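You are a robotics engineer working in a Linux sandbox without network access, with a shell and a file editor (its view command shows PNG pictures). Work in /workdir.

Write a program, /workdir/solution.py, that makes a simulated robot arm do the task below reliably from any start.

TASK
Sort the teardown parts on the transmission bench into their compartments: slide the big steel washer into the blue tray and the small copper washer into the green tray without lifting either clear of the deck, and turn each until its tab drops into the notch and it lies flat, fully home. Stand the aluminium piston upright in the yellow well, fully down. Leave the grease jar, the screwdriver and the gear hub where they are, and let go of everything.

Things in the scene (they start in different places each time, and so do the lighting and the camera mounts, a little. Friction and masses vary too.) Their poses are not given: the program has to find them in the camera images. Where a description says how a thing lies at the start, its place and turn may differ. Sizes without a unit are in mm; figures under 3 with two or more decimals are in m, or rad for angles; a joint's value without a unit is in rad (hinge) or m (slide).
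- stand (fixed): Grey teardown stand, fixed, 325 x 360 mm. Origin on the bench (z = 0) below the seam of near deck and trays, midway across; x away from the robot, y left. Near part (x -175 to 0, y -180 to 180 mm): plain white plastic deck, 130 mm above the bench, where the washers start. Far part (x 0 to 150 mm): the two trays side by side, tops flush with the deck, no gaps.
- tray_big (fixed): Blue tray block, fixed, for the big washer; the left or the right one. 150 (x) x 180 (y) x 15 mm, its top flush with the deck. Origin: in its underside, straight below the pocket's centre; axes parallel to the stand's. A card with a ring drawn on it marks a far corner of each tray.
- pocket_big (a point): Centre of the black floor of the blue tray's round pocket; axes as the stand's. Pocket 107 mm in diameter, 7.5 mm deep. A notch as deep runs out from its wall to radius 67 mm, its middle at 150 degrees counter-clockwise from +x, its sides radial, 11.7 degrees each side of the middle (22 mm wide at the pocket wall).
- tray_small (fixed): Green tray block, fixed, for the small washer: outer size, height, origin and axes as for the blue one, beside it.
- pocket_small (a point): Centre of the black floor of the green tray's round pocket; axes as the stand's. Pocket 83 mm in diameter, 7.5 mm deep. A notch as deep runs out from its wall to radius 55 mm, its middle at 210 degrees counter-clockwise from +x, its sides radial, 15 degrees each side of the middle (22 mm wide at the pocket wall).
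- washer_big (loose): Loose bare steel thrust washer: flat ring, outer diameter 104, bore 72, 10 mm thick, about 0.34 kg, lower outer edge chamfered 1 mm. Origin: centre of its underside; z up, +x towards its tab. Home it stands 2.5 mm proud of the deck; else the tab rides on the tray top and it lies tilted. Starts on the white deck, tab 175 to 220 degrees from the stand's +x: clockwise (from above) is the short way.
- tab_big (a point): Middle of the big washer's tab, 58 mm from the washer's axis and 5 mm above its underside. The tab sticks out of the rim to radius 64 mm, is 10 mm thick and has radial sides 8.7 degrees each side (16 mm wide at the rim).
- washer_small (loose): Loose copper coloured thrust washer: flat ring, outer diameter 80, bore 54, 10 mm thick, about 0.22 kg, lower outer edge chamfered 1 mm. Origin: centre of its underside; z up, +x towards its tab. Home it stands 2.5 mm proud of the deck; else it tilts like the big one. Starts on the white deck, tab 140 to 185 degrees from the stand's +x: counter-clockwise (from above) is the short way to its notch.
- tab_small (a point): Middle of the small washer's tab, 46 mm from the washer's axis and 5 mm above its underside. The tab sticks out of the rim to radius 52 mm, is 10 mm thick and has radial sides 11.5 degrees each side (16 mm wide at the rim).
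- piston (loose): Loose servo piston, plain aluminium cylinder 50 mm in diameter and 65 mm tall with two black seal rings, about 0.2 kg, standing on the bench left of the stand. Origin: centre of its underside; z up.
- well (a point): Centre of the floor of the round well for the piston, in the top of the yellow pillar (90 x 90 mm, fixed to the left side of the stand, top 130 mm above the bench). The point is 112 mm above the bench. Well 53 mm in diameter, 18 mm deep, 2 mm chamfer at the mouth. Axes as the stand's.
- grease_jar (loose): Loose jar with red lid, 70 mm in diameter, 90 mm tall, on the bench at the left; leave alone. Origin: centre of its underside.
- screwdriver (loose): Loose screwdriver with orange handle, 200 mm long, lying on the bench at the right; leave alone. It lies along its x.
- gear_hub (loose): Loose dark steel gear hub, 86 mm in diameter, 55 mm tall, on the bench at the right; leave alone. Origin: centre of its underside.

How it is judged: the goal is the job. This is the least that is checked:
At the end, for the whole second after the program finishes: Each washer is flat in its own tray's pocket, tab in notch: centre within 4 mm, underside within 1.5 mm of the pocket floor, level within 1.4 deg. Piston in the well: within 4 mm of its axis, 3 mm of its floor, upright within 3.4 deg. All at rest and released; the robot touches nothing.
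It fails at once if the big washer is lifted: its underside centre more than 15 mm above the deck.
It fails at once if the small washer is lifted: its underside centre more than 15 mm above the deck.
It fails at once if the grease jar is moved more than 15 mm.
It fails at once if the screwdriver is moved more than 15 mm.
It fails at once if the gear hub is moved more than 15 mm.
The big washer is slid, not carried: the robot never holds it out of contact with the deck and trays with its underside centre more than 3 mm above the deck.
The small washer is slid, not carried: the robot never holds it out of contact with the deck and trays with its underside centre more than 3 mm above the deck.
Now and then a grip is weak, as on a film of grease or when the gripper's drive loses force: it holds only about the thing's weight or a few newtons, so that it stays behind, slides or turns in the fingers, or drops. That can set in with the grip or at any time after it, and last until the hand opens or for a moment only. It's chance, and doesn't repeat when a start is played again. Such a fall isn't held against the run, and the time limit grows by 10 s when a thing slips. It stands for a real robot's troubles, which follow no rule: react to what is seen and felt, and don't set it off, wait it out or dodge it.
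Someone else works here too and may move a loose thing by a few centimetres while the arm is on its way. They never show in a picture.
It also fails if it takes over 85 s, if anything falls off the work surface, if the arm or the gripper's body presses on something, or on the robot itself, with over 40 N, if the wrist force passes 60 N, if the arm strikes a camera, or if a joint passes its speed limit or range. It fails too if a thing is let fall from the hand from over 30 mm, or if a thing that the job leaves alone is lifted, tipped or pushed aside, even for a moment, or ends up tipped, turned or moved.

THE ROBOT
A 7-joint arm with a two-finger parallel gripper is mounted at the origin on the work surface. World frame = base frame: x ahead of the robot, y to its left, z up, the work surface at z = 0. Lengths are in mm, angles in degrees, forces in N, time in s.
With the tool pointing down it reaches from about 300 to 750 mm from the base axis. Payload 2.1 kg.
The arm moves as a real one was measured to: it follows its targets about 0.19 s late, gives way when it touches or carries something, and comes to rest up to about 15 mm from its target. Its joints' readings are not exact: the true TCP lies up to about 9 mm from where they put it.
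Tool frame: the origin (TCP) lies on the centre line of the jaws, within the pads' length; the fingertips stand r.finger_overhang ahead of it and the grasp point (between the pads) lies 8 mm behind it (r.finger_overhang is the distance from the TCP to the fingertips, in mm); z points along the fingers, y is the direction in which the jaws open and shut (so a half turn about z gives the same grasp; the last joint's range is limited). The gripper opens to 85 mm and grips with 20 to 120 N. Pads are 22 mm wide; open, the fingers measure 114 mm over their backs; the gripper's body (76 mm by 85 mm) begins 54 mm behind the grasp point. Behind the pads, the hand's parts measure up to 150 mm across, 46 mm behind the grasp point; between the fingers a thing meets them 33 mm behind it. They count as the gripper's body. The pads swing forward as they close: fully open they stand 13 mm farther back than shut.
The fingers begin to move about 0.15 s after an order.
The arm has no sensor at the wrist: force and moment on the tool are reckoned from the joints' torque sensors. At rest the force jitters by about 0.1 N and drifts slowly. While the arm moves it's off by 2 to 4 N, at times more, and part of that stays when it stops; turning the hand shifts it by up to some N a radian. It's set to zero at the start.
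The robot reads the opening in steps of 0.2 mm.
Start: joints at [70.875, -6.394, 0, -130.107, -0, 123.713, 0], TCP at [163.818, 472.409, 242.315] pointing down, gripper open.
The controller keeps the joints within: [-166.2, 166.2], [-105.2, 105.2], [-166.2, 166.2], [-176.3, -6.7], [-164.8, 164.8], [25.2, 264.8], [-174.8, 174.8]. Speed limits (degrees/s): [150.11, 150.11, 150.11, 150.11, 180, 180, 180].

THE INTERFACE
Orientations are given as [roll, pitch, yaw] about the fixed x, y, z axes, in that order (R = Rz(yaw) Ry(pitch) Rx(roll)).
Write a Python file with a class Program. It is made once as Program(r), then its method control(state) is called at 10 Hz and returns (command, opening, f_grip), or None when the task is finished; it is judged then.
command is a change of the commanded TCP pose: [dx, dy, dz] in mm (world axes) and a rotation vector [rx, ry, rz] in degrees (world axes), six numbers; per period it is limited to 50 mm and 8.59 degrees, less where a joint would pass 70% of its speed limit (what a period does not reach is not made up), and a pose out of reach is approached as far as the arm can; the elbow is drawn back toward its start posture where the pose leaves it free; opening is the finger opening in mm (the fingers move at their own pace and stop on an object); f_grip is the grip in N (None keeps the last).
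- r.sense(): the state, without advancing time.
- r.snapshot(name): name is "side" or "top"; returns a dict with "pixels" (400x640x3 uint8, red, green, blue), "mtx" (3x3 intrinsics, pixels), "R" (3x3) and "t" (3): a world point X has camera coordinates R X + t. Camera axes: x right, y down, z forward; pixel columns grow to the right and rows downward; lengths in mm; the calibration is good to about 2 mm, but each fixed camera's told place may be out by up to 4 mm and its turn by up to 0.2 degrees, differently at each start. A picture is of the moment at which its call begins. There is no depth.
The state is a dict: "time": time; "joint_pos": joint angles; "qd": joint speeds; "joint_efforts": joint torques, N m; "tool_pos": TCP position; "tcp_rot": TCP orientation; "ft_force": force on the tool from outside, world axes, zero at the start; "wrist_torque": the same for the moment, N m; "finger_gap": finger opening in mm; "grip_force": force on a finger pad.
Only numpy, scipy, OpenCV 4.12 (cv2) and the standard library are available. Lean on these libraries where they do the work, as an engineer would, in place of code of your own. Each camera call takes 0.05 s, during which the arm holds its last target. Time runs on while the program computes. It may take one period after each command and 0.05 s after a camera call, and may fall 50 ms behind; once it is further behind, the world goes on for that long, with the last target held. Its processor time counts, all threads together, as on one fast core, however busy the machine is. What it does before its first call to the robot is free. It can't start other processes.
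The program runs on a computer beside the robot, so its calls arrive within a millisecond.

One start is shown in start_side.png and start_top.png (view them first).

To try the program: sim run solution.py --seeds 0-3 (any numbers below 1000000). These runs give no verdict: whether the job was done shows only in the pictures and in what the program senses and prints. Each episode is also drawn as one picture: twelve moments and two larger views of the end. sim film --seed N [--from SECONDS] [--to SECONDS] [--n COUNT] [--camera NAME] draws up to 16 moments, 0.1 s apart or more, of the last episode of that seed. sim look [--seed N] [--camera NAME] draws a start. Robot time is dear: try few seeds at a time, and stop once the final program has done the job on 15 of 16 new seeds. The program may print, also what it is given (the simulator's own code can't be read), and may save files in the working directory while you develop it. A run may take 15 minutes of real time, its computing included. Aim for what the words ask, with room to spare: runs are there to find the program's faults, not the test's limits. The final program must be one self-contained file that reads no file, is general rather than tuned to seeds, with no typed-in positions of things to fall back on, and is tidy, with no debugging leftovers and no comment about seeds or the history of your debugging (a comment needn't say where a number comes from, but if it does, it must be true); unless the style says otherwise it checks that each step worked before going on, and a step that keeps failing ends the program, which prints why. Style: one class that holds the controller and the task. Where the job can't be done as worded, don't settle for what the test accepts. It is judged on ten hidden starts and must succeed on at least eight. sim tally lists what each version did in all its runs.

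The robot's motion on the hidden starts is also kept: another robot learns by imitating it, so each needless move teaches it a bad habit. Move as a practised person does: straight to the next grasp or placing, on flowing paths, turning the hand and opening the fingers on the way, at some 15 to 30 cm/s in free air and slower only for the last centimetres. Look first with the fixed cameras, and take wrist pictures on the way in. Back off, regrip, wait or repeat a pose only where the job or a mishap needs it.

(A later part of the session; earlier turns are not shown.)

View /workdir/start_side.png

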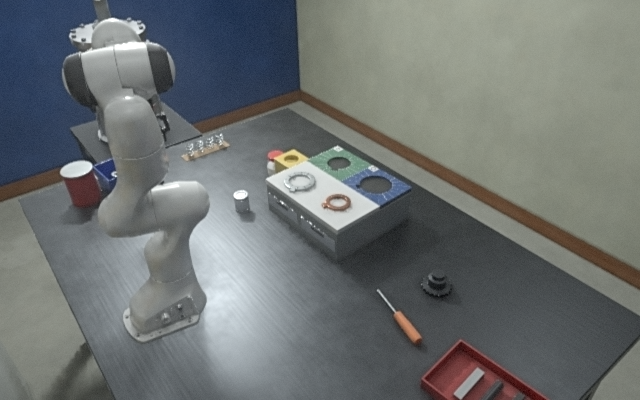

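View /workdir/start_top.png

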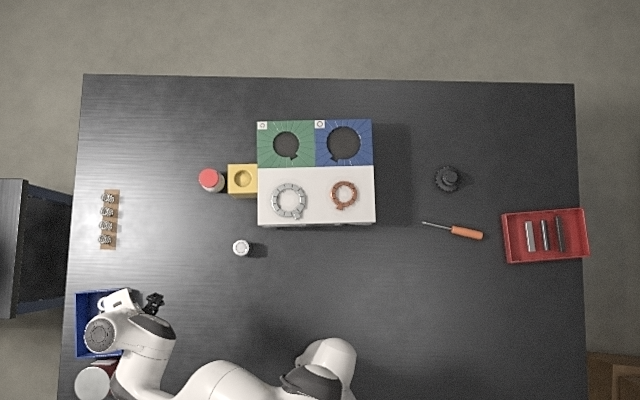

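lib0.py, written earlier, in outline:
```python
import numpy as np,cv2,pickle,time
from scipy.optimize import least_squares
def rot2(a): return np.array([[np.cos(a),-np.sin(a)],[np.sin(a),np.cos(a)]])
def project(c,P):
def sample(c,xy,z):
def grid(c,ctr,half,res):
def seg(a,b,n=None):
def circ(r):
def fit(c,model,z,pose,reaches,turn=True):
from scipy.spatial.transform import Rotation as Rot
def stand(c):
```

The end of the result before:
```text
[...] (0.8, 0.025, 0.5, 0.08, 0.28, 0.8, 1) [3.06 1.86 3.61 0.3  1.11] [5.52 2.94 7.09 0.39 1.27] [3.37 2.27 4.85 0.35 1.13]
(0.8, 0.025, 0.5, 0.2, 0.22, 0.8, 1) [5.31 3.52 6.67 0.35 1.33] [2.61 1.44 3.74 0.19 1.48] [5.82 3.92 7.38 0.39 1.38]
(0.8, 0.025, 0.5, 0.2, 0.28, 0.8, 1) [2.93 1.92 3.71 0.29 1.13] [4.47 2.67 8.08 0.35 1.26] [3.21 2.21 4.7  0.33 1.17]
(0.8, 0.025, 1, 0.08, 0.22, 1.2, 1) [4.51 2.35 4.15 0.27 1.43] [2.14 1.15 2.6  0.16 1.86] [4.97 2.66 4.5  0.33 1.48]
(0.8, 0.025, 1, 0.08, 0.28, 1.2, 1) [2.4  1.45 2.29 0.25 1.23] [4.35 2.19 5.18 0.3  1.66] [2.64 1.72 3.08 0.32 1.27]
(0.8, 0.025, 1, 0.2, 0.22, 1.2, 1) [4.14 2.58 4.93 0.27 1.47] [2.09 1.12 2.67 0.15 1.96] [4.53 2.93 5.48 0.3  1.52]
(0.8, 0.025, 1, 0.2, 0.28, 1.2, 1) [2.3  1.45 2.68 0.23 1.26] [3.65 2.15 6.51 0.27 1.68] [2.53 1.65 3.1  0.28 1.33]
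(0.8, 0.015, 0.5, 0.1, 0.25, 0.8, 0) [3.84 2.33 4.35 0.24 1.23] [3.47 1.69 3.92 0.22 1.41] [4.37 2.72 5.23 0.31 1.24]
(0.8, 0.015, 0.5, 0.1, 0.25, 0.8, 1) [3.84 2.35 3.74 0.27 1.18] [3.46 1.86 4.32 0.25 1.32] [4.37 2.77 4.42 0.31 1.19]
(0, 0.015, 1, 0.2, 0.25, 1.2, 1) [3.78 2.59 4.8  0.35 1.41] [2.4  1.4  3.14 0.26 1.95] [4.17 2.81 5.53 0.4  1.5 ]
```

```bash
cd /workdir; cat > v3.py <<'E'
from lib0 import *
import time
def arc(r,z,a0=0.,span=2*np.pi,step=5.):
    n=max(2,int(r*span/step));a=a0+span*(np.arange(n)+.5)/n;c,s=np.cos(a),np.sin(a)
    return np.column_stack([r*c,r*s,0*a+z,-s,c,0*a])
def line(a,b,step=5.):
    a,b=np.array(a,float),np.array(b,float);L=np.linalg.norm(b-a);n=max(2,int(L/step));u=(np.arange(n)+.5)[:,None]/n
    return np.hstack([a+u*(b-a),np.tile((b-a)/L,(n,1))])
def score(c,pts,tan):
    uv=project(c,pts).astype('f4');d=project(c,pts+tan)-uv;d=(d/np.linalg.norm(d,axis=-1,keepdims=True)).astype('f4')
    lo=np.maximum(uv.min((0,1)).astype(int)-4,0);hi=uv.max((0,1)).astype(int)+5
    im=cv2.resize(c['pixels'][lo[1]:hi[1],lo[0]:hi[0]].astype('f4'),None,fx=3,fy=3,interpolation=cv2.INTER_CUBIC)
    im=cv2.GaussianBlur(im,(0,0),SG)
    gx,gy=cv2.Sobel(im,-1,1,0,scale=3/8),cv2.Sobel(im,-1,0,1,scale=3/8)
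    T=np.dstack([(gx*gx).mean(2),(gx*gy).mean(2),(gy*gy).mean(2)])
    T=cv2.remap(T,(uv-lo.astype('f4'))*3+1,None,cv2.INTER_LINEAR)
    al=np.maximum(T[...,0]*d[...,0]**2+2*T[...,1]*d[...,0]*d[...,1]+T[...,2]*d[...,1]**2,0);ac=np.sqrt(np.maximum(T[...,0]+T[...,2]-al,0));al=np.sqrt(al)
    return (ac-al)/(ac+al+C)
SG=1.2;C=25
def instand(c,p):
    R=np.eye(3);R[:2,:2]=rot2(p[2]);o=dict(c);o['R']=c['R']@R;o['t']=c['t']+c['R']@np.r_[p[:2],0];o['eye']=-o['R'].T@o['t'];return o
def gridxy(ctr,half,step):
    half=np.broadcast_to(half,2);return np.stack(np.meshgrid(*[c+np.arange(-h,h+.01,step) for c,h in zip(ctr,half)]),-1).reshape(-1,2)
def search(c,m,ctr,half,steps=(3,1,.33)):
    for st in steps:
        g=gridxy(ctr,half,st);s=score(c,m[:,:3]+np.c_[g,np.zeros(len(g))][:,None],m[:,3:]).mean(1);ctr=g[s.argmax()];half=st*4/3
    return ctr,s.max()
def ring(c,ri,ro,ctr,z=130.):
    v=c['eye'][:2]-ctr;a=np.arctan2(v[1],v[0]);steep=np.hypot(*v)<.5*c['eye'][2]
    h=np.pi/2
    m=[arc(ro,z+10,a+h,2*h),arc(ri,z+10,a-h,2*h),arc(ro,z+.5,a-h,2*h),arc(ri,z,a+h,2*h)]
    if CR and not steep:m+=[arc(ro,z+10,a-h,2*h,10),arc(ri,z+10,a+h,2*h,10)]
    return np.vstack(m)
CR=0
def tab(c,ro,ctr,angs,z=140.):
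    h=np.arcsin(8/ro);e=lambda r,a:[r*np.cos(a),r*np.sin(a),z]
    m=np.vstack([arc(ro+12,z,-h,2*h,2),line(e(ro+2,h),e(ro+11,h),1.5),line(e(ro+2,-h),e(ro+11,-h),1.5)])
    R=Rot.from_euler('z',angs,degrees=True).as_matrix().transpose(0,2,1)
    return score(c,m[:,:3]@R+np.r_[ctr,0],m[:,3:]@R).mean(1)
def views(d):
    p,sg=stand(d['top']);ps=fit(d['side'],DECK,130.,p,(18,8,5,4))[0];return instand(d['top'],p),instand(d['side'],ps),p,ps,sg
if __name__=='__main__':
  np.set_printoptions(precision=1,suppress=True,floatmode='fixed')
  T=[]
  for i in range(8):
    d=pickle.load(open('data/g%02d.pkl'%i,'rb'));t,s,p,ps,sg=views({k:d[k][0] for k in('top','side')})
    for ri,ro in((36,52),(27,40)):
        t0=time.time();a,sa=search(t,ring(t,ri,ro,np.array([-90,0])),(-90,0),(45,135));t0=time.time()-t0
        a,sa=search(t,ring(t,ri,ro,a),a,3);o=''
        for CR in(0,1):
            b,sb=search(s,ring(s,ri,ro,a),a,45);o+=f'{b-a} {sb:.2f} '
        CR=0
        an=np.arange(100,260,.5);x=tab(t,ro,a,an);y=tab(s,ro,b,an)
        th=np.radians(np.arange(0,360,1.));rad=np.arange(ri+4,ro-3.)
        I=sample(t,a+rad[None,:,None]*np.stack([np.cos(th),np.sin(th)],1)[:,None],140.).mean((1,2))
        I=cv2.GaussianBlur(I[:,None],(0,0),4).ravel()-I;I=np.array([np.minimum(I[k::30],25).mean() for k in range(30)])
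        g=np.degrees(np.angle((np.maximum(I,0)**2*np.exp(12j*th[:30])).sum()))/12
        print(i,ro,a,'%.2f %.2fs'%(sa,t0),o,'tab',an[x.argmax()],'%.2f'%x.max(),an[y.argmax()],'%.2f'%y.max(),'groove-tab %.1f'%((g-an[x.argmax()])%30),I.max().round())
        A=np.radians(an[x.argmax()]);T.append(np.vstack([sample(c,grid(c,(0,0),(75,75),.7)@rot2(A).T+q,140.) for c,q in((t,a),(s,b))]))
  cv2.imwrite('pics/a.png',np.clip(np.vstack([np.hstack(T[0::2]),np.hstack(T[1::2])]),0,255).astype('u1')[...,::-1])
  L,P=pickle.load(open('exp1.pkl','rb'));t,s,p,ps,sg=views(dict(top=P[0][3],side=P[0][2]))
  for tag,st,c,_ in P:
    c=instand(c,ps);h=(st['tool_pos'][:2]-p[:2])@rot2(p[2]);g=h if tag not in('start','well') else np.array([-90,-90]) if tag=='start' else np.array([75,-90])
    for CR in(0,1):
        b,sb=search(c,ring(c,36,52,g),g,30);y=tab(c,52,b,an);print(tag,b,b-h,'%.2f'%sb,an[y.argmax()],end=' ')
    print()
E
python3 v3.py
```

View /workdir/pics/a.png

```text
0 52 [-102.0   88.6] 0.25 0.13s [-2.7  3.0] 0.48 [-3.3  2.3] 0.42  tab 212.5 0.35 253.5 0.12 groove-tab 13.9 5.0
0 40 [-93.0 -94.7] 0.34 0.08s [-1.7  0.3] 0.48 [-2.0  0.3] 0.44  tab 141.0 0.18 140.0 0.38 groove-tab 15.0 13.0
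1 52 [-93.4 -89.7] 0.28 0.10s [0.3 2.3] 0.34 [0.7 2.3] 0.38  tab 184.5 0.28 188.0 0.42 groove-tab 18.2 6.0
1 40 [-94.4  91.6] 0.34 0.08s [ 8.3 11.0] 0.29 [2.0 1.0] 0.32  tab 140.5 0.33 158.0 0.25 groove-tab 12.9 5.0
2 52 [-90.4  84.0] 0.28 0.11s [ 3.3 14.3] 0.29 [-3.0  2.7] 0.30  tab 213.5 0.24 218.5 0.34 groove-tab 19.7 4.0
2 40 [-91.4 -93.0] 0.40 0.08s [-0.3 -0.7] 0.39 [-0.7 -0.3] 0.40  tab 154.5 0.41 235.0 0.17 groove-tab 16.0 9.0
3 52 [-91.4 -97.0] 0.26 0.11s [-6.3  1.0] 0.42 [-6.7  1.3] 0.36  tab 176.0 0.10 206.0 0.13 groove-tab 16.7 4.0
3 40 [-88.7  86.0] 0.36 0.08s [-1.0 -1.0] 0.44 [-1.0 -1.0] 0.36  tab 172.5 0.19 207.0 0.20 groove-tab 15.9 11.0
4 52 [-80.7  96.6] 0.19 0.11s [-5.0 -2.0] 0.37 [-5.0 -2.0] 0.31  tab 182.5 0.13 209.5 0.14 groove-tab 10.4 5.0
4 40 [-99.4 -84.0] 0.34 0.08s [-1.7 -1.0] 0.43 [-1.7 -1.0] 0.36  tab 168.5 0.15 202.0 0.19 groove-tab 14.2 13.0
5 52 [-87.4  97.0] 0.27 0.11s [-1.7  0.6] 0.45 [-1.7  1.0] 0.39  tab 214.5 0.05 243.5 0.19 groove-tab 19.1 17.0
5 40 [-84.4 -94.4] 0.35 0.08s [-1.7 -0.7] 0.51 [-2.0 -1.0] 0.43  tab 171.5 0.25 176.0 0.30 groove-tab 14.5 13.0
6 52 [-94.4 -91.0] 0.24 0.11s [-1.7  1.7] 0.47 [-2.3  1.7] 0.42  tab 186.0 0.31 193.5 0.19 groove-tab 21.3 4.0
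6 40 [-84.7  93.0] 0.40 0.08s [0.3 1.7] 0.49 [0.3 1.6] 0.41  tab 163.0 0.42 207.0 0.24 groove-tab 16.2 4.0
7 52 [-92.0  91.6] 0.26 0.11s [-5.0 -2.7] 0.44 [-4.4 -3.3] 0.40  tab 221.0 0.24 238.5 0.28 groove-tab 13.5 5.0
7 40 [-91.0 -89.4] 0.41 0.07s [1.0 0.3] 0.43 [ 2.0 -0.0] 0.41  tab 151.5 0.26 150.0 0.39 groove-tab 12.9 6.0
start [-97.7 -96.0] [ 235.1 -550.9] 0.42 207.0 start [-98.0 -96.0] [ 234.8 -550.9] 0.37 207.0 
above [-97.5 -96.0] [-11.0   4.7] 0.42 256.5 above [-97.9 -96.0] [-11.3   4.7] 0.36 255.5 
low [-97.2 -95.1] [-4.7  1.3] 0.29 256.0 low [-97.5 -95.1] [-5.0  1.3] 0.25 256.5 
touch [-97.0 -95.8] [-8.7  2.0] 0.23 225.5 touch [-98.0 -95.4] [-9.7  2.3] 0.20 250.0 
open [-95.6 -82.7] [-7.4 13.3] 0.19 249.0 open [-96.3 -83.3] [-8.0 12.7] 0.17 249.5 
mid [ 18.7 -78.4] [-7.0 16.0] 0.12 234.5 mid [ 17.7 -78.8] [-8.0 15.6] 0.11 188.5 
end [ 71.7 -89.3] [-7.0 -1.0] 0.13 259.5 end [ 69.1 -71.3] [-9.7 17.0] 0.12 167.0 
press [ 71.9 -89.3] [-6.7 -1.0] 0.15 245.0 press [ 72.9 -90.0] [-5.7 -1.7] 0.13 203.0 
rel [ 72.6 -89.3] [-2.0 -0.4] 0.13 250.5 rel [ 72.9 -89.6] [-1.7 -0.7] 0.12 250.0 
up [ 75.5 -67.9] [ 0.3 22.0] 0.22 246.0 up [ 75.5 -67.2] [ 0.3 22.6] 0.21 246.0 
well [ 76.7 -69.0] [ 104.7 -294.2] 0.20 222.5 well [ 71.3 -71.4] [  99.4 -296.5] 0.18 163.5
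```

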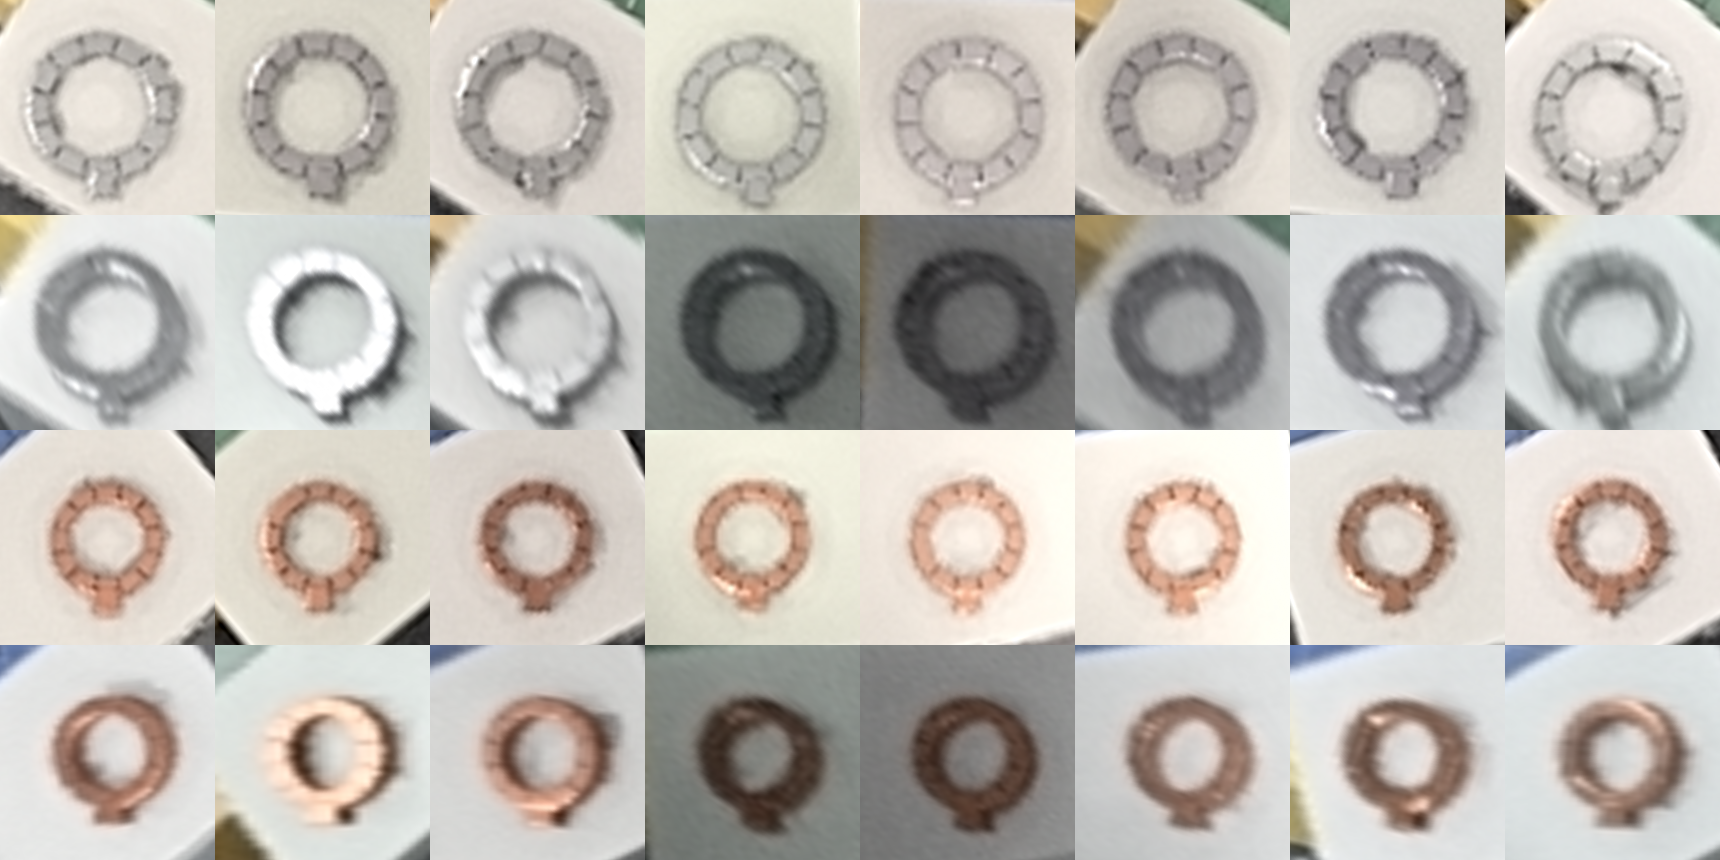

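```bash
cd /workdir; cat > solution.py <<'E'
"""Sort the teardown parts: slide two washers into their pockets, stand the piston in its well.

Each washer is held from inside its bore, which centres it on the tool. Seeing the held washer
therefore ties the arm's readings to the pictures, and that tie places the piston as well.

Units are mm, degrees, N and s. Things are placed in the stand's frame. A hand pose is
[x, y, z, tilt about x, tilt about y, yaw] in the robot's frame, as the arm reads it.
"""
from types import SimpleNamespace

import cv2
import numpy as np
from scipy.spatial.transform import Rotation

# The parts
DECK_Z = 130.0
STAND_BOX = (-175.0, 150.0, -180.0, 180.0)
PILLAR_HALF = 45.0
POCKET_DEPTH = 7.5
WASHER_HEIGHT = 10.0
TAB_LENGTH = 12.0
GROOVES = 12                # oil grooves on a washer's face; the tab lies midway between two
PISTON_RADIUS = 25.0
PISTON_HEIGHT = 65.0
WELL_RADIUS = 26.5
WELL_DEPTH = 18.0
JAR_RADIUS = 35.0
JAR_HEIGHT = 90.0

# The arm: modified Denavit-Hartenberg rows (a, d, alpha), stiffness and dry friction in SI units
LINKS = [(0, 333, 0), (0, 0, -90), (0, 316, 90), (82.5, 0, 90), (-82.5, 384, -90), (0, 0, 90), (88, 0, 90)]
JOINT_STIFFNESS = np.diag([40.0, 30, 50, 25, 35, 25, 10])
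TOOL_STIFFNESS = np.diag([350.0, 350, 350, 15, 15, 15])
JOINT_FRICTION = np.array([0.8, 0.56, 0.8, 0.64, 0.8, 0.64, 0.16])
TO_SI = np.array([1e-3] * 3 + [np.pi / 180] * 3)
LAG = 0.26                  # the hand runs this far behind the planned pose

# The motion
FREE_SPEED = 260.0
SLIDE_SPEED = 140.0
TOUCH_SPEED = 35.0
TURN_SPEED = 50.0
CLEAR_Z = 180.0             # TCP height that clears everything on the stand
PISTON_GRASP_Z = 44.0
WIDE, NARROW = 85.0, 4.0    # finger openings
TRIES = 3

RES = 1.5                   # mm per pixel of a plan view


def turn(angle):
    c, s = np.cos(np.radians(angle)), np.sin(np.radians(angle))
    return np.array([[c, -s], [s, c]])


def heading(angle):
    return np.stack([np.cos(np.radians(angle)), np.sin(np.radians(angle))], -1)


def wrap(angle, period=360.0):
    return (angle + period / 2) % period - period / 2


def at_height(xy, z):
    xy = np.asarray(xy, float)
    return np.concatenate([xy, np.full(xy.shape[:-1] + (1,), z)], -1)


def grid(centre, half, step=RES):
    """Points of a plan view about a centre, x down the rows and y along the columns."""
    counts = np.round(np.broadcast_to(half, 2) / step)
    axes = [c + step * np.arange(-n, n + 1) for c, n in zip(centre, counts)]
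    return np.stack(np.meshgrid(*axes, indexing="ij"), -1)


def box_distance(xy, box):
    low, high = np.array(box[::2]), np.array(box[1::2])
    return np.linalg.norm(xy - np.clip(xy, low, high), axis=-1)


def circle_edge(radius):
    """Outline as rows of a point and its normal."""
    normals = heading(np.arange(0, 360, 6.0))
    return np.hstack([radius * normals, normals])


def straight_edge(start, end):
    start, end = np.array(start, float), np.array(end, float)
    length = np.linalg.norm(end - start)
    along = (end - start) / length
    points = start + np.arange(6, length - 5, 4.0)[:, None] * along
    return np.hstack([points, np.tile([along[1], -along[0]], (len(points), 1))])


def progress(elapsed, duration, ramp):
    """Share of a stroke done: even speed between two cosine ramps."""
    def ramped(t):
        t = max(t, 0.0)
        return (t - ramp / np.pi * np.sin(np.pi * t / ramp)) / 2 if t < ramp else t - ramp / 2
    return (ramped(elapsed) - ramped(elapsed - duration + ramp)) / (duration - ramp)


def orientation(pose):
    return (Rotation.from_rotvec([pose[3], pose[4], 0], degrees=True)
            * Rotation.from_euler("xyz", [180, 0, pose[5]], degrees=True))


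def pad_retreat(gap):
    """How far the fingertips stand back from where they are when shut."""
    return 13.0 * (gap / WIDE) ** 2


class Program:
    def __init__(self, r):
        self.r = r
        self.state = r.sense()
        self.now = self.state["time"]
        self.opening, self.grip = WIDE, 30.0

        start = np.r_[self.state["tool_pos"], 0, 0, self.state["tcp_rot"][2]]
        self.base = start               # the plan: this pose plus all strokes
        self.strokes = []
        self.sent = (start[:3], self.hand_rotation())
        self.trim = np.zeros(6)
        self.last_error = np.zeros(6)
        self.pressure = None            # force to press down with, in place of holding a height
        self.push = 0.0
        self.free_force = 0.0           # vertical force reading with nothing touched

        self.stand_in = {"top": np.zeros(3), "side": np.zeros(3)}   # x, y, turn as each camera has it
        self.stand = np.zeros(3)
        self.hand_offset = np.zeros(3)  # the arm's reading less the place in the pictures
        self.washers = [
            SimpleNamespace(name="big washer", bore=36.0, rim=52.0, notch=150.0, grip_gap=47.0),
            SimpleNamespace(name="small washer", bore=27.0, rim=40.0, notch=210.0, grip_gap=28.0)]
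        self.piston = SimpleNamespace(name="piston", rim=PISTON_RADIUS)
        self.steps = self.task()

    def control(self, state):
        self.state = state
        self.now = state["time"]
        try:
            next(self.steps)
        except StopIteration:
            return None
        except RuntimeError as reason:
            print(f"Stopped: {reason}")
            return None
        return self.servo(), self.opening, self.grip

    # ------------------------------------------------------------------ the task

    def task(self):
        self.survey()
        for washer in self.washers:
            yield from self.seat_washer(washer)
        yield from self.place_piston()
        yield from self.wait(self.time_left() + LAG)

    def seat_washer(self, washer):
        yield from self.take_washer(washer)
        yield from self.slide_washer(washer)
        yield from self.release_washer(washer)

    def take_washer(self, washer):
        """Put the shut fingers in the bore and spread them."""
        self.opening = NARROW
        yaw = self.stand[2] + wrap(washer.angle - washer.notch) / 2
        yield from self.approach(washer, yaw, self.tip_at(DECK_Z + WASHER_HEIGHT + 12))
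        touched = yield from self.lower_until_touch(self.tip_at(DECK_Z - 14))
        self.hand_offset[2] += self.hand()[2] - self.tip_at(DECK_Z)
        self.opening, self.grip = WIDE, 30.0
        self.move(z=self.tip_at(DECK_Z + 2, washer.grip_gap), duration=0.3)
        yield from self.fingers_settled()
        view = self.look("side")
        self.follow(washer, view)
        self.hand_offset[:2] = 0
        self.hand_offset[:2] = self.hand()[:2] - self.to_robot(washer.xy)
        print(washer.name, 'offset', self.hand_offset, self.state['finger_gap'], touched)

    def slide_washer(self, washer):
        self.press(5.0)
        yaw = self.hand()[5] + wrap(washer.notch - washer.angle)
        goal = self.to_robot(washer.pocket)
        self.move(xy=goal, yaw=yaw, speed=SLIDE_SPEED, ramp=0.8, bow=turn(self.stand[2]) @ self.detour(washer))
        yield from self.wait(self.time_left() - 0.3)
        level = self.hand()[2]
        def dropped():
            return self.hand()[2] < level - 6.0
        ok = yield from self.wait(1.5, dropped)
        print('direct', ok, self.hand()[:2] - goal, self.hand()[2] - level)
        if not ok:
            for k in range(12):
                self.move(xy=goal + (2.5 + k * 0.3) * heading(90.0 * k), duration=0.6)
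                if (yield from self.wait(0.45, dropped)):
                    break
            print('search', k, self.hand()[:2] - goal, self.hand()[2] - level)
        self.relax()
        yield from self.wait(0.2)
        self.hand_offset[:2] += self.hand()[:2] - goal
        washer.xy, washer.angle = washer.pocket, washer.notch

    def release_washer(self, washer):
        self.relax()
        self.press(None)
        self.opening = NARROW
        yield from self.wait(0.2)
        self.move(z=CLEAR_Z)
        yield from self.wait(0.35)

    def detour(self, washer):
        """Sideways bow of the slide that keeps the washer off the other one and on the stand."""
        other = next(w for w in self.washers if w is not washer)
        share = np.linspace(0, 1, 30)[:, None]
        way = washer.pocket - washer.xy
        across = turn(90) @ way / max(np.linalg.norm(way), 1.0)
        tab = washer.rim * heading(washer.angle + share[:, 0] * wrap(washer.notch - washer.angle))
        other_tab = other.xy + other.rim * heading(other.angle)

        def cost(bow):
            path = washer.xy + share * way + 4 * share * (1 - share) * bow * across
            room = min(np.linalg.norm(mine - its, axis=1).min() - my_radius - its_radius
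                       for mine, my_radius in ((path, washer.rim), (path + tab, TAB_LENGTH))
                       for its, its_radius in ((other.xy, other.rim), (other_tab, TAB_LENGTH)))
            room = min(room, np.linalg.norm(path - other.pocket, axis=1).min() - other.rim - 15)
            return abs(bow) + 10 * max(15 - room, 0)
        return min(np.arange(-60, 61, 3.0), key=cost) * across

    def place_piston(self):
        piston = self.piston
        self.opening = NARROW
        yield from self.approach(piston, self.piston_yaw(), self.tip_at(PISTON_HEIGHT + 15, WIDE), WIDE)
        self.move(z=PISTON_GRASP_Z + self.hand_offset[2], speed=100.0)
        yield from self.wait(self.time_left() + 0.1)
        self.opening, self.grip = 0.0, 50.0
        yield from self.fingers_settled()
        print('piston gap', self.state['finger_gap'], self.hand()[:2] - self.to_robot(piston.xy))
        held_z = self.hand()[2]
        self.move(z=held_z + DECK_Z + 22)
        yield from self.wait(self.time_left() - 0.4)
        self.move(xy=self.to_robot(self.well))
        yield from self.wait(self.time_left() - 0.35)
        self.move(z=held_z + DECK_Z + 6, duration=0.7)
        yield from self.wait(0.45)
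        yield from self.lower_until_touch(held_z + DECK_Z - WELL_DEPTH - 10)
        print('piston depth', held_z + DECK_Z - self.hand()[2], self.hand()[:2] - self.to_robot(self.well))
        self.press(6.0)
        yield from self.wait(0.6)
        print('piston depth', held_z + DECK_Z - self.hand()[2], self.hand()[:2] - self.to_robot(self.well))
        self.relax()
        self.press(None)
        self.opening = WIDE
        yield from self.wait(0.4)
        self.move(z=held_z + DECK_Z + 50)

    def piston_yaw(self):
        """Yaw that keeps the open hand clear of the stand, pillar and jar with the least turning."""
        outline = np.array([(x, y) for x in (-20, 20) for y in np.linspace(-75, 75, 7)])
        current = self.goal()[5]

        def cost(yaw):
            points = self.piston.xy + outline @ turn(yaw - self.stand[2]).T
            room = min(box_distance(points, STAND_BOX).min(), box_distance(points, self.pillar).min(),
                       np.linalg.norm(points - self.jar, axis=1).min() - JAR_RADIUS)
            return abs(yaw - current) + 10 * max(35 - room, 0)
        return min(current + np.arange(-90, 91, 5.0), key=cost)

    def approach(self, thing, yaw, z, opening=NARROW):
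        """Fly to just above a thing, watching on the way whether it is still where it was."""
        self.move(xy=self.to_robot(thing.xy), yaw=yaw)
        arrival = self.now + self.time_left()
        if self.goal()[2] > CLEAR_Z + 5:
            self.move(z=CLEAR_Z, duration=max(self.time_left() - 0.3, 0.6))
        self.move(z=z, delay=max(self.time_left() - 0.55, 0.3))
        self.opening = opening
        next_look = self.now + 0.3
        while self.time_left() > 0.25:
            if self.now >= next_look:
                name = "top" if self.in_sight(thing, "top") else "side"
                before = thing.xy
                self.follow(thing, self.look(name))
                if np.linalg.norm(thing.xy - before) > 3:
                    print('MOVED', thing.name, thing.xy - before, self.now, self.hand()[:3] - self.to_robot(at_height(before, 0)[:2]).tolist().__add__([0]))
                    self.move(xy=self.to_robot(thing.xy))
                else:
                    thing.xy = before
                next_look = self.now + 0.34
            yield

    # ------------------------------------------------------------------ moving and feeling

    def hand_rotation(self):
        return Rotation.from_euler("xyz", self.state["tcp_rot"], degrees=True)

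    def hand(self):
        """The hand's pose as the arm reads it, with the planned tilt."""
        planned = self.planned(self.now - LAG)
        return planned - self.pose_error(planned) * [1, 1, 1, 0, 0, 1]

    def pose_error(self, pose):
        twist = (orientation(pose) * self.hand_rotation().inv()).as_rotvec(degrees=True)
        return np.r_[pose[:3] - self.state["tool_pos"], twist]

    def to_robot(self, xy):
        return turn(self.stand[2]) @ xy + self.stand[:2] + self.hand_offset[:2]

    def tip_at(self, z, gap=NARROW):
        """TCP reading that puts the fingertips at a height."""
        return z + self.r.finger_overhang - pad_retreat(gap) + self.hand_offset[2]

    def planned(self, time):
        pose = self.base.copy()
        for stroke in self.strokes:
            share = progress(time - stroke.start, stroke.duration, stroke.ramp)
            pose += share * stroke.change
            pose[:2] += 4 * share * (1 - share) * stroke.bow
        return pose

    def goal(self):
        return self.base + sum(stroke.change for stroke in self.strokes)

    def time_left(self):
        return max([stroke.start + stroke.duration - self.now for stroke in self.strokes] + [0.0])

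    def move(self, xy=None, z=None, tilt=None, yaw=None, speed=FREE_SPEED, duration=None,
             ramp=0.6, delay=0.0, bow=(0, 0)):
        """Add a stroke to the plan. Strokes that overlap in time blend into one flowing path."""
        goal = self.goal()
        change = np.zeros(6)
        for part, value in ((slice(0, 2), xy), (2, z), (slice(3, 5), tilt), (5, yaw)):
            if value is not None:
                change[part] = value - goal[part]
        if duration is None:
            cruise = max(np.linalg.norm(change[:3]) / speed, np.linalg.norm(change[3:]) / TURN_SPEED)
            duration = cruise + ramp if cruise > ramp else max(2 * np.sqrt(cruise * ramp), 0.3)
        self.strokes.append(SimpleNamespace(start=self.now + delay, duration=duration, change=change,
                                            ramp=min(ramp, duration / 2), bow=np.array(bow, float)))

    def hold(self, axes):
        """Drop what is planned along these axes and stay where the hand is."""
        self.base[axes] = self.hand()[axes]
        self.last_error[axes] = 0
        for stroke in self.strokes:
            stroke.change[axes] = 0
        self.strokes = [stroke for stroke in self.strokes if stroke.change.any()]

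    def relax(self):
        """Stop, and take the side load off whatever is held."""
        self.hold([0, 1, 2, 5])
        self.trim[[0, 1, 5]] = 0

    def press(self, force):
        self.hold([2])
        self.pressure = force
        self.push = force or 0.0

    def wait(self, duration, until=lambda: False):
        end = self.now + duration
        while self.now < end - 0.03 and not until():
            yield
        return until()

    def load(self):
        return self.state["ft_force"][2] - self.free_force

    def lower_until_touch(self, z):
        self.free_force = self.state["ft_force"][2]
        self.move(z=z, speed=TOUCH_SPEED, ramp=0.25)
        end = self.now + self.time_left() + LAG
        while self.now < end:
            if self.load() > 4.5:
                self.hold([2])
                return True
            if abs(self.load()) < 2:
                self.free_force += 0.3 * self.load()
            yield
        return False

    def fingers_settled(self):
        yield from self.wait(0.3)
        gap = np.inf
        while abs(gap - self.state["finger_gap"]) > 0.5:
            gap = self.state["finger_gap"]
            yield

    def joint_frames(self):
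        frame, frames = np.eye(4), []
        for (a, d, alpha), angle in zip(LINKS, self.state["joint_pos"]):
            twist, spin = np.eye(4), np.eye(4)
            twist[1:3, 1:3], twist[0, 3] = turn(alpha), a
            spin[:2, :2], spin[2, 3] = turn(angle), d
            frame = frame @ twist @ spin
            frames.append(frame)
        return np.array(frames)

    def servo(self):
        """Command that keeps the soft, sticking arm on the plan: friction feed-forward plus PID."""
        self.now = self.r.sense()["time"]
        target = self.planned(self.now + 0.1)
        lead = self.pose_error(target)
        error = self.pose_error(self.planned(self.state["time"] + 0.1 - LAG))
        if self.pressure:
            self.push = np.clip(self.push + 0.15 * (self.pressure - self.load()), 3, 18)
            target[2] = self.state["tool_pos"][2] - self.push
            lead[2] = error[2] = 0

        frames = self.joint_frames()
        axes, arms = frames[:, :3, 2], (self.state["tool_pos"] - frames[:, :3, 3]) / 1000
        jacobian = np.hstack([np.cross(axes, arms), axes]).T
        joint_speeds = np.linalg.pinv(jacobian) @ (lead * TO_SI) / LAG
        stiffness = JOINT_STIFFNESS + jacobian.T @ TOOL_STIFFNESS @ jacobian
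        friction = jacobian @ np.linalg.solve(stiffness, JOINT_FRICTION * np.tanh(joint_speeds / 0.012))

        limit = np.array([12, 12, 8, 2, 2, 2])
        self.trim = np.clip(self.trim + (0.22 if self.pressure else 0.12) * error, -limit, limit)
        offset = friction / TO_SI + 0.8 * error + (error - self.last_error) + self.trim
        self.last_error = error

        position = target[:3] + offset[:3]
        rotation = Rotation.from_rotvec(offset[3:], degrees=True) * orientation(target)
        shift = position - self.sent[0]
        twist = (rotation * self.sent[1].inv()).as_rotvec(degrees=True)
        shift *= 48 / max(np.linalg.norm(shift), 48)
        twist *= 8 / max(np.linalg.norm(twist), 8)
        self.sent = (self.sent[0] + shift, Rotation.from_rotvec(twist, degrees=True) * self.sent[1])
        return np.r_[shift, twist]

    # ------------------------------------------------------------------ seeing

    def survey(self):
        """Find everything before the arm sets off."""
        pictures = {name: self.r.snapshot(name) for name in self.stand_in}
        top, side = (self.view(name, pictures[name]) for name in ("top", "side"))
        rough, green_side = self.find_trays(top)
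        near, far, right, left = STAND_BOX
        outline = np.vstack([straight_edge(*ends) for ends in (
            ((0, right), (0, left)), ((far, left), (near, left)), ((near, left), (near, right)),
            ((near, right), (far, right)), ((far, right), (far, left)))])
        self.stand_in["top"] = self.fit_outline(top, outline, DECK_Z, rough, (12, 6, 4))
        self.stand_in["side"] = self.fit_outline(side, outline, DECK_Z, self.stand_in["top"], (18, 8, 5, 4))
        self.stand = 0.6 * self.stand_in["top"] + 0.4 * self.stand_in["side"]
        self.stand[2] = self.stand_in["top"][2]
        self.cameras = {name: self.view(name, picture) for name, picture in pictures.items()}
        top = self.cameras["top"]

        beside = grid((-10, left + PILLAR_HALF), (170, PILLAR_HALF - 10))
        red, green, blue = np.moveaxis(self.sample(top, beside, DECK_Z), -1, 0)
        pillar = self.blob_centre(beside, np.minimum(red, green) - blue, "yellow pillar")
        self.well = self.fit_circle(top, WELL_RADIUS, DECK_Z, pillar, (12, 6, 3))
        self.pillar = (self.well[0] - PILLAR_HALF, self.well[0] + PILLAR_HALF, left, left + 2 * PILLAR_HALF)

        for washer, sign in zip(self.washers, (-green_side, green_side)):
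            washer.pocket = self.fit_circle(top, washer.rim + 1.5, DECK_Z, (far / 2, sign * left / 2), (8, 3))
            if not self.find_washer(washer, top):
                raise RuntimeError(f"the {washer.name} is not to be seen")
        self.find_jar(top)
        if not self.find_piston(top):
            raise RuntimeError("the piston is not to be seen")
        for thing in self.washers + [self.piston]:
            thing.patches = {name: self.patch(view, thing, thing.rim + 8) for name, view in self.cameras.items()}

    def look(self, name):
        return self.view(name, self.r.snapshot(name))

    def view(self, name, picture):
        """A picture, its projection from the stand's frame, and where the arm does not hide it."""
        frame = np.eye(4)
        frame[:2, :2], frame[:2, 3] = turn(self.stand_in[name][2]), self.stand_in[name][:2]
        matrix = picture["mtx"] @ np.c_[picture["R"], picture["t"]] @ frame
        view = SimpleNamespace(name=name, pixels=picture["pixels"].astype(np.float32), matrix=matrix,
                               focus=picture["mtx"][0, 0], eye=-np.linalg.solve(matrix[:, :3], matrix[:, 3]))
        view.clear = self.clear_of_arm(view)
        return view

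    def clear_of_arm(self, view):
        joints = self.joint_frames()[:, :3, 3]
        tcp = self.state["tool_pos"]
        _, jaw, ahead = self.hand_rotation().as_matrix().T
        spread = self.state["finger_gap"] / 2
        flange = joints[6] + 107 * ahead
        capsules = [(joints[1], joints[2], 95), (joints[2], joints[3], 100), (joints[3], joints[4], 110),
                    (joints[4], joints[6], 95), (joints[6], flange - 20 * ahead, 85),
                    (flange, tcp - 95 * ahead, 52)]
        for side in (-jaw, jaw):
            pad = tcp + (spread + 5) * side
            capsules += [(pad - 2 * ahead, pad - 45 * ahead, 19),
                         (pad - 40 * ahead + 12 * side, tcp - 75 * ahead + 48 * side, 25)]
        clear = np.ones(view.pixels.shape[:2], np.uint8)
        for start, end, radius in capsules:
            ends = np.array([start, end]) - self.hand_offset
            ends[:, :2] = (ends[:, :2] - self.stand[:2]) @ turn(self.stand[2])
            width = 2 * radius * view.focus / (ends @ view.matrix[2, :3] + view.matrix[2, 3]).min()
            cv2.line(clear, *np.round(self.project(view, ends)).astype(int).tolist(), 0, round(width))
        return clear

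    @staticmethod
    def project(view, points):
        image = points @ view.matrix[:, :3].T + view.matrix[:, 3]
        return (image[..., :2] / image[..., 2:]).astype(np.float32)

    def sample(self, view, xy, z):
        return cv2.remap(view.pixels, self.project(view, at_height(xy, z)), None, cv2.INTER_CUBIC)

    def visible(self, view, xy, z, clear=None):
        """Which of these places neither the arm nor the stand hides."""
        clear = (view.clear if clear is None else clear).copy()
        if z < DECK_Z:
            for box in (STAND_BOX, self.pillar):
                corners = np.array([(x, y, h) for x in box[:2] for y in box[2:] for h in (0, DECK_Z)])
                hull = cv2.convexHull(np.round(self.project(view, corners)).astype(np.int32))
                cv2.fillConvexPoly(clear, hull, 0)
        return cv2.remap(clear, self.project(view, at_height(xy, z)), None, cv2.INTER_NEAREST) > 0

    def in_sight(self, thing, name):
        camera = self.cameras[name]
        return self.visible(camera, grid(thing.xy, thing.rim, 8), thing.top, self.clear_of_arm(camera)).mean() > 0.85

    @staticmethod
    def blob_centre(places, strength, name):
        strength = cv2.GaussianBlur(strength, (0, 0), 1.5)
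        peak = np.percentile(strength, 99.8)
        if peak < 8:
            raise RuntimeError(f"the {name} is not to be seen")
        _, labels, stats, _ = cv2.connectedComponentsWithStats((strength > peak / 2).astype(np.uint8))
        blob = places[labels == 1 + stats[1:, cv2.CC_STAT_AREA].argmax()]
        return np.array(cv2.minAreaRect(blob.astype(np.float32))[0])

    def find_trays(self, top):
        """Rough pose of the stand, and whether the green tray is on its left (1) or right (-1)."""
        within_reach = grid((600, 0), (280, 450), 3.0)
        red, green, blue = np.moveaxis(self.sample(top, within_reach, DECK_Z), -1, 0)
        green_tray = self.blob_centre(within_reach, green - np.maximum(red, blue), "green tray")
        blue_tray = self.blob_centre(within_reach, blue - np.maximum(red, green), "blue tray")
        green_side = np.sign(green_tray[1] - blue_tray[1])
        leftward = (green_tray - blue_tray) * green_side
        angle = np.degrees(np.arctan2(-leftward[0], leftward[1]))
        return np.r_[(green_tray + blue_tray) / 2 - STAND_BOX[1] / 2 * heading(angle), angle], green_side

    def fit_outline(self, view, outline, z, pose, reaches):
        """Lay a flat outline on the strongest edges near it; returns x, y and turn."""
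        pose = np.array(pose, float)
        for reach in reaches:
            points, normals = outline[:, :2] @ turn(pose[2]).T, outline[:, 2:] @ turn(pose[2]).T
            steps = np.arange(-reach - 1.5, reach + 1.6, 0.5)
            profiles = self.sample(view, pose[:2] + points[:, None] + steps[:, None] * normals[:, None], z)
            contrast = np.linalg.norm(profiles[:, 6:] - profiles[:, :-6], axis=2)
            found = steps[3:-3][cv2.GaussianBlur(contrast, (7, 1), 1.5).argmax(1)]
            leverage = np.radians(points[:, 0] * normals[:, 1] - points[:, 1] * normals[:, 0])
            terms = np.column_stack([normals, leverage, np.ones(len(points))])
            weights = np.ones(len(points))
            for _ in range(8):
                change = np.linalg.lstsq(terms * weights[:, None], found * weights, rcond=1e-6)[0]
                weights = 1 / np.hypot(1, found - terms @ change)
            pose += change[:3]
        return pose

    def fit_circle(self, view, radius, z, centre, reaches):
        return self.fit_outline(view, circle_edge(radius), z, (*centre, 0), reaches)[:2]

    def find_jar(self, top):
        bench = grid((-50, 430), (300, 250), 3.0)
        red, green, blue = np.moveaxis(self.sample(top, bench, JAR_HEIGHT), -1, 0)
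        self.jar = self.blob_centre(bench, red - 2 * green + np.minimum(green, blue), "grease jar")

    def find_piston(self, top):
        """Look for the piston's bright round top on the bench left of the stand."""
        bench = grid((-60, 390), (290, 230), 2.0)
        grey = cv2.GaussianBlur(self.sample(top, bench, PISTON_HEIGHT).mean(2), (0, 0), 1)
        score = np.zeros_like(grey)
        directions = heading(np.arange(0, 360, 15.0))
        for direction in directions:
            inside, outside = (np.roll(grey, np.round(-radius * direction / 2).astype(int), (0, 1))
                               for radius in (PISTON_RADIUS - 4, PISTON_RADIUS + 4))
            score += np.clip((inside - outside) / 40, -1, 1) / len(directions)
        score *= self.visible(top, bench, PISTON_HEIGHT) & (np.linalg.norm(bench - self.jar, axis=2) > 50)
        best = bench[np.unravel_index(score.argmax(), score.shape)]
        self.piston.score = score.max()
        if score.max() < 0.6:
            return False
        self.piston.xy = self.fit_circle(top, PISTON_RADIUS, PISTON_HEIGHT, best, (5, 3))
        self.piston.top = PISTON_HEIGHT
        return True

    def find_washer(self, washer, top):
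        """Find a washer as a ring that differs from the deck, then its tab, then its grooves."""
        face = DECK_Z + WASHER_HEIGHT
        deck = grid((STAND_BOX[0] / 2, 0), (-STAND_BOX[0] / 2 - 4, STAND_BOX[3] - 4))
        image = self.sample(top, deck, face - 3)
        colour = np.median(image, (0, 1))

        def foreign(image):
            return np.minimum(np.linalg.norm(image - colour, axis=-1) / 40, 1)
        radii = np.linalg.norm(grid((0, 0), washer.rim + 8), axis=2)
        ring = abs(radii - (washer.bore + washer.rim) / 2) < (washer.rim - washer.bore) / 2
        margin = (radii > washer.bore - 8) & (radii < washer.rim + 8) & ~ring
        score = cv2.filter2D(foreign(image), -1, ring / ring.sum() - margin / margin.sum())
        washer.score = score.max()
        if score.max() < 0.2:
            return False
        centre = deck[np.unravel_index(score.argmax(), score.shape)]

        angles = np.arange(0, 360, 2.0)
        rays = heading(angles)[:, None]
        band = np.arange(washer.bore + 3, washer.rim - 2, 2.0)[:, None] * rays
        centres = grid(centre, 3, 0.75).reshape(-1, 2)
        grey = self.sample(top, centres[:, None] + band.reshape(-1, 2), face).mean(2)
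        grey = grey.reshape(len(centres), len(angles), -1).mean(2)
        darkness = np.clip((np.roll(grey, 3, 1) + np.roll(grey, -3, 1)) / 2 - grey, 0, 30)
        waves = (darkness * np.exp(1j * GROOVES * np.radians(angles))).mean(1)
        washer.xy = centres[abs(waves).argmax()]
        washer.wave = abs(waves).max()
        between = (np.angle(waves[abs(waves).argmax()], deg=True) + 180) / GROOVES + np.arange(0, 360, 360 / GROOVES)
        tab = grid((washer.rim + 7, 0), (3, 5)).reshape(-1, 2)
        tabs = washer.xy + np.array([tab @ turn(angle).T for angle in between])
        washer.tabs = foreign(self.sample(top, tabs, face)).mean(1)
        washer.angle = between[washer.tabs.argmax()] % 360
        washer.top = face
        return True

    def patch(self, view, thing, half):
        places = grid(thing.xy, half)
        return self.sample(view, places, thing.top), self.visible(view, places, thing.top).astype(np.float32)

    def follow(self, thing, view, reach=60.0):
        """Find a thing again by how it looked at first, comparing only what nothing hides."""
        model, model_mask = thing.patches[view.name]
        model_mask = model_mask * (np.linalg.norm(grid((0, 0), thing.rim + 8), axis=2) < thing.rim + 9)
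        image, mask = self.patch(view, thing, RES * (len(model) // 2) + reach)
        model, image = (cv2.GaussianBlur(picture.mean(2), (0, 0), 1) - 128 for picture in (model, image))

        def total(of_image, of_model):
            return cv2.matchTemplate(mask * of_image, (model_mask * of_model).astype(np.float32), cv2.TM_CCORR)
        count = np.maximum(total(1, 1), 1)
        image_mean, model_mean = total(image, 1) / count, total(1, model) / count
        covariance = total(image, model) / count - image_mean * model_mean
        image_variance = total(image ** 2, 1) / count - image_mean ** 2
        model_variance = total(1, model ** 2) / count - model_mean ** 2
        score = covariance / np.sqrt(np.maximum(image_variance, 9) * np.maximum(model_variance, 9))
        score *= count > 0.35 * np.pi * (len(model) / 2) ** 2
        fine = cv2.resize(score, None, fx=5, fy=5, interpolation=cv2.INTER_CUBIC)
        thing.score = score.max()
        if score.max() < 0.7:
            return False
        peak = np.array(np.unravel_index(fine.argmax(), fine.shape))
        thing.xy = thing.xy + (peak - (len(fine) - 1) / 2) * RES / 5
        return True
E
cat > off.py <<'E'
import pickle,numpy as np,cv2,time,glob,sys
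import solution as S
np.set_printoptions(precision=1,suppress=True,floatmode='fixed',linewidth=200)
class R:
    finger_overhang=11.
    def __init__(s,st,p):s.st=st;s.p=p
    def sense(s):return s.st
    def snapshot(s,n):return s.p[n]
def load(st,top,side):
    p=S.Program(R(st,dict(top=top,side=side)));p.survey();return p
if __name__=='__main__':
  T=[]
  for i in range(8):
    d=pickle.load(open('data/g%02d.pkl'%i,'rb'))
    for k in range(2):
        t=time.process_time();p=load(d['state'],d['top'][k],d['side'][k]);t=time.process_time()-t
        print(i,'%.2f'%t,p.well,p.jar,p.piston.xy,'%.2f'%p.piston.score,*['| %s %s %.1f s%.2f w%.1f %s'%(w.pocket,w.xy,w.angle,w.score,w.wave,np.sort(w.tabs)[-2:]) for w in p.washers])
    top=p.cameras['top']
    T.append(np.vstack([p.sample(top,S.grid((0,0),75,.7)@S.turn(w.angle).T+w.xy,140.) for w in p.washers]+[p.sample(p.cameras[c],S.grid(p.piston.xy,75,.7),65.)*(.5+.5*p.visible(p.cameras[c],S.grid(p.piston.xy,75,.7),65.))[...,None] for c in('top','side')]))
    for j,r in enumerate((52,40,25,25)):
        T[-1]=np.ascontiguousarray(T[-1]);cv2.circle(T[-1],(107,107+215*j),int((r+3)/.7),(0,255,0));cv2.line(T[-1],(107,107+215*j),(107,214+215*j),(0,255,0))
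  cv2.imwrite('pics/a.png',np.clip(np.hstack(T),0,255).astype('u1')[...,::-1])
  L,P=pickle.load(open('exp1.pkl','rb'));p=load(P[0][1],P[0][3],P[0][2]);w=p.washers[0];print(w.xy);T=[]
  for tag,st,s,t in P[1:6]:
    p.state=st;t0=time.process_time();v=p.view('side',s);ok=p.follow(w,v);print(tag,ok,w.xy,w.score,st['tool_pos'][:2]-p.to_robot(w.xy),time.process_time()-t0)
    T.append(np.hstack([(v.pixels*(.6+.4*v.clear[...,None])+(1-v.clear[...,None])*[40,0,0]) for v in(v,p.view('top',t))]))
  cv2.imwrite('pics/b.png',np.vstack(T[::3]).astype('u1')[...,::-1])
E
python3 off.py
```

View /workdir/pics/a.png

View /workdir/pics/b.png

```text
0 0.09 [-30.7 225.8] [-78.5 551.5] [-131.6  435.6] 1.00 | [ 74.8 -89.8] [-102.5   90.0] 213.8 s0.40 w3.2 [0.6 1.0] | [74.5 90.2] [ -89.0 -102.0] 96.5 s0.29 w1.6 [1.0 1.0]
0 0.08 [-30.5 225.8] [-78.5 551.5] [-131.5  435.6] 1.00 | [ 74.7 -89.7] [-102.5   90.0] 213.9 s0.40 w3.1 [0.6 1.0] | [74.5 90.2] [ -89.8 -102.0] 97.0 s0.29 w1.6 [1.0 1.0]
1 0.08 [-29.6 226.0] [ 11.5 419.5] [-140.5  411.6] 1.00 | [ 75.5 -90.0] [-92.0 -85.5] 188.0 s0.31 w4.3 [1.0 1.0] | [75.5 90.1] [-92.0  93.8] 139.8 s0.33 w4.4 [1.0 1.0]
1 0.09 [-29.5 226.0] [ 11.5 419.5] [-140.6  411.5] 1.00 | [ 75.5 -90.0] [-92.0 -85.5] 187.9 s0.31 w4.3 [1.0 1.0] | [75.5 90.1] [-92.0  93.8] 139.7 s0.33 w4.3 [1.0 1.0]
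2 0.09 [-30.1 226.1] [-21.5 452.5] [-232.2  339.2] 1.00 | [ 75.7 -90.1] [-92.8  75.8] 53.0 s0.37 w1.5 [0.9 1.0] | [75.3 90.3] [-90.5 -91.5] 155.4 s0.27 w3.3 [1.0 1.0]
2 0.08 [-30.1 226.0] [-21.5 452.5] [-232.2  339.1] 1.00 | [ 75.7 -90.1] [-93.5  75.0] 53.2 s0.37 w1.5 [0.9 1.0] | [75.4 90.3] [-90.5 -91.5] 155.2 s0.27 w3.3 [1.0 1.0]
3 0.10 [-29.9 225.2] [118.8 303.2] [ 26.5 344.6] 1.00 | [ 74.8 -89.8] [-93.5 -95.2] 180.9 s0.25 w3.6 [1.0 1.0] | [74.9 89.9] [-89.0  86.2] 173.5 s0.31 w3.6 [0.8 1.0]
3 0.09 [-29.9 225.3] [118.8 303.2] [ 26.4 344.6] 1.00 | [ 74.8 -89.8] [-93.5 -95.2] 180.9 s0.25 w3.6 [1.0 1.0] | [75.0 89.9] [-89.0  86.2] 173.6 s0.31 w3.5 [0.8 1.0]
Traceback (most recent call last):
  File "/workdir/off.py", line 16, in <module>
    t=time.process_time();p=load(d['state'],d['top'][k],d['side'][k]);t=time.process_time()-t
                            ~~~~^^^^^^^^^^^^^^^^^^^^^^^^^^^^^^^^^^^^^
  File "/workdir/off.py", line 10, in load
    p=S.Program(R(st,dict(top=top,side=side)));p.survey();return p
                                               ~~~~~~~~^^
  File "/workdir/solution.py", line 455, in survey
    raise RuntimeError(f"the {washer.name} is not to be seen")
RuntimeError: the big washer is not to be seen
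```

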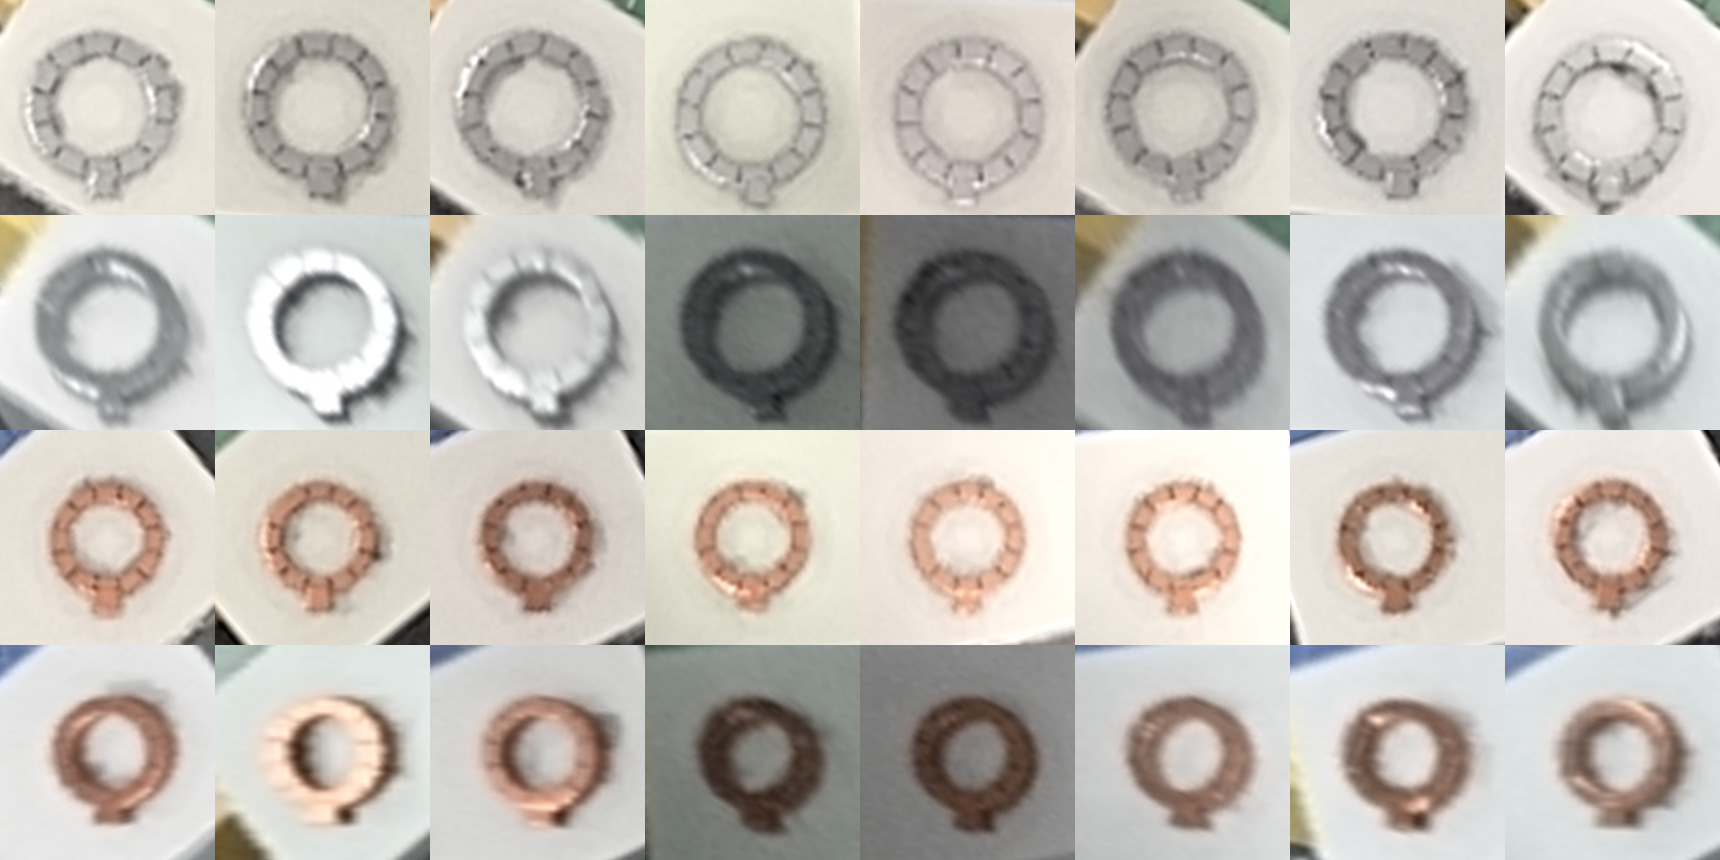

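```text
The path /workdir/pics/b.png does not exist. Please provide a valid path.
```

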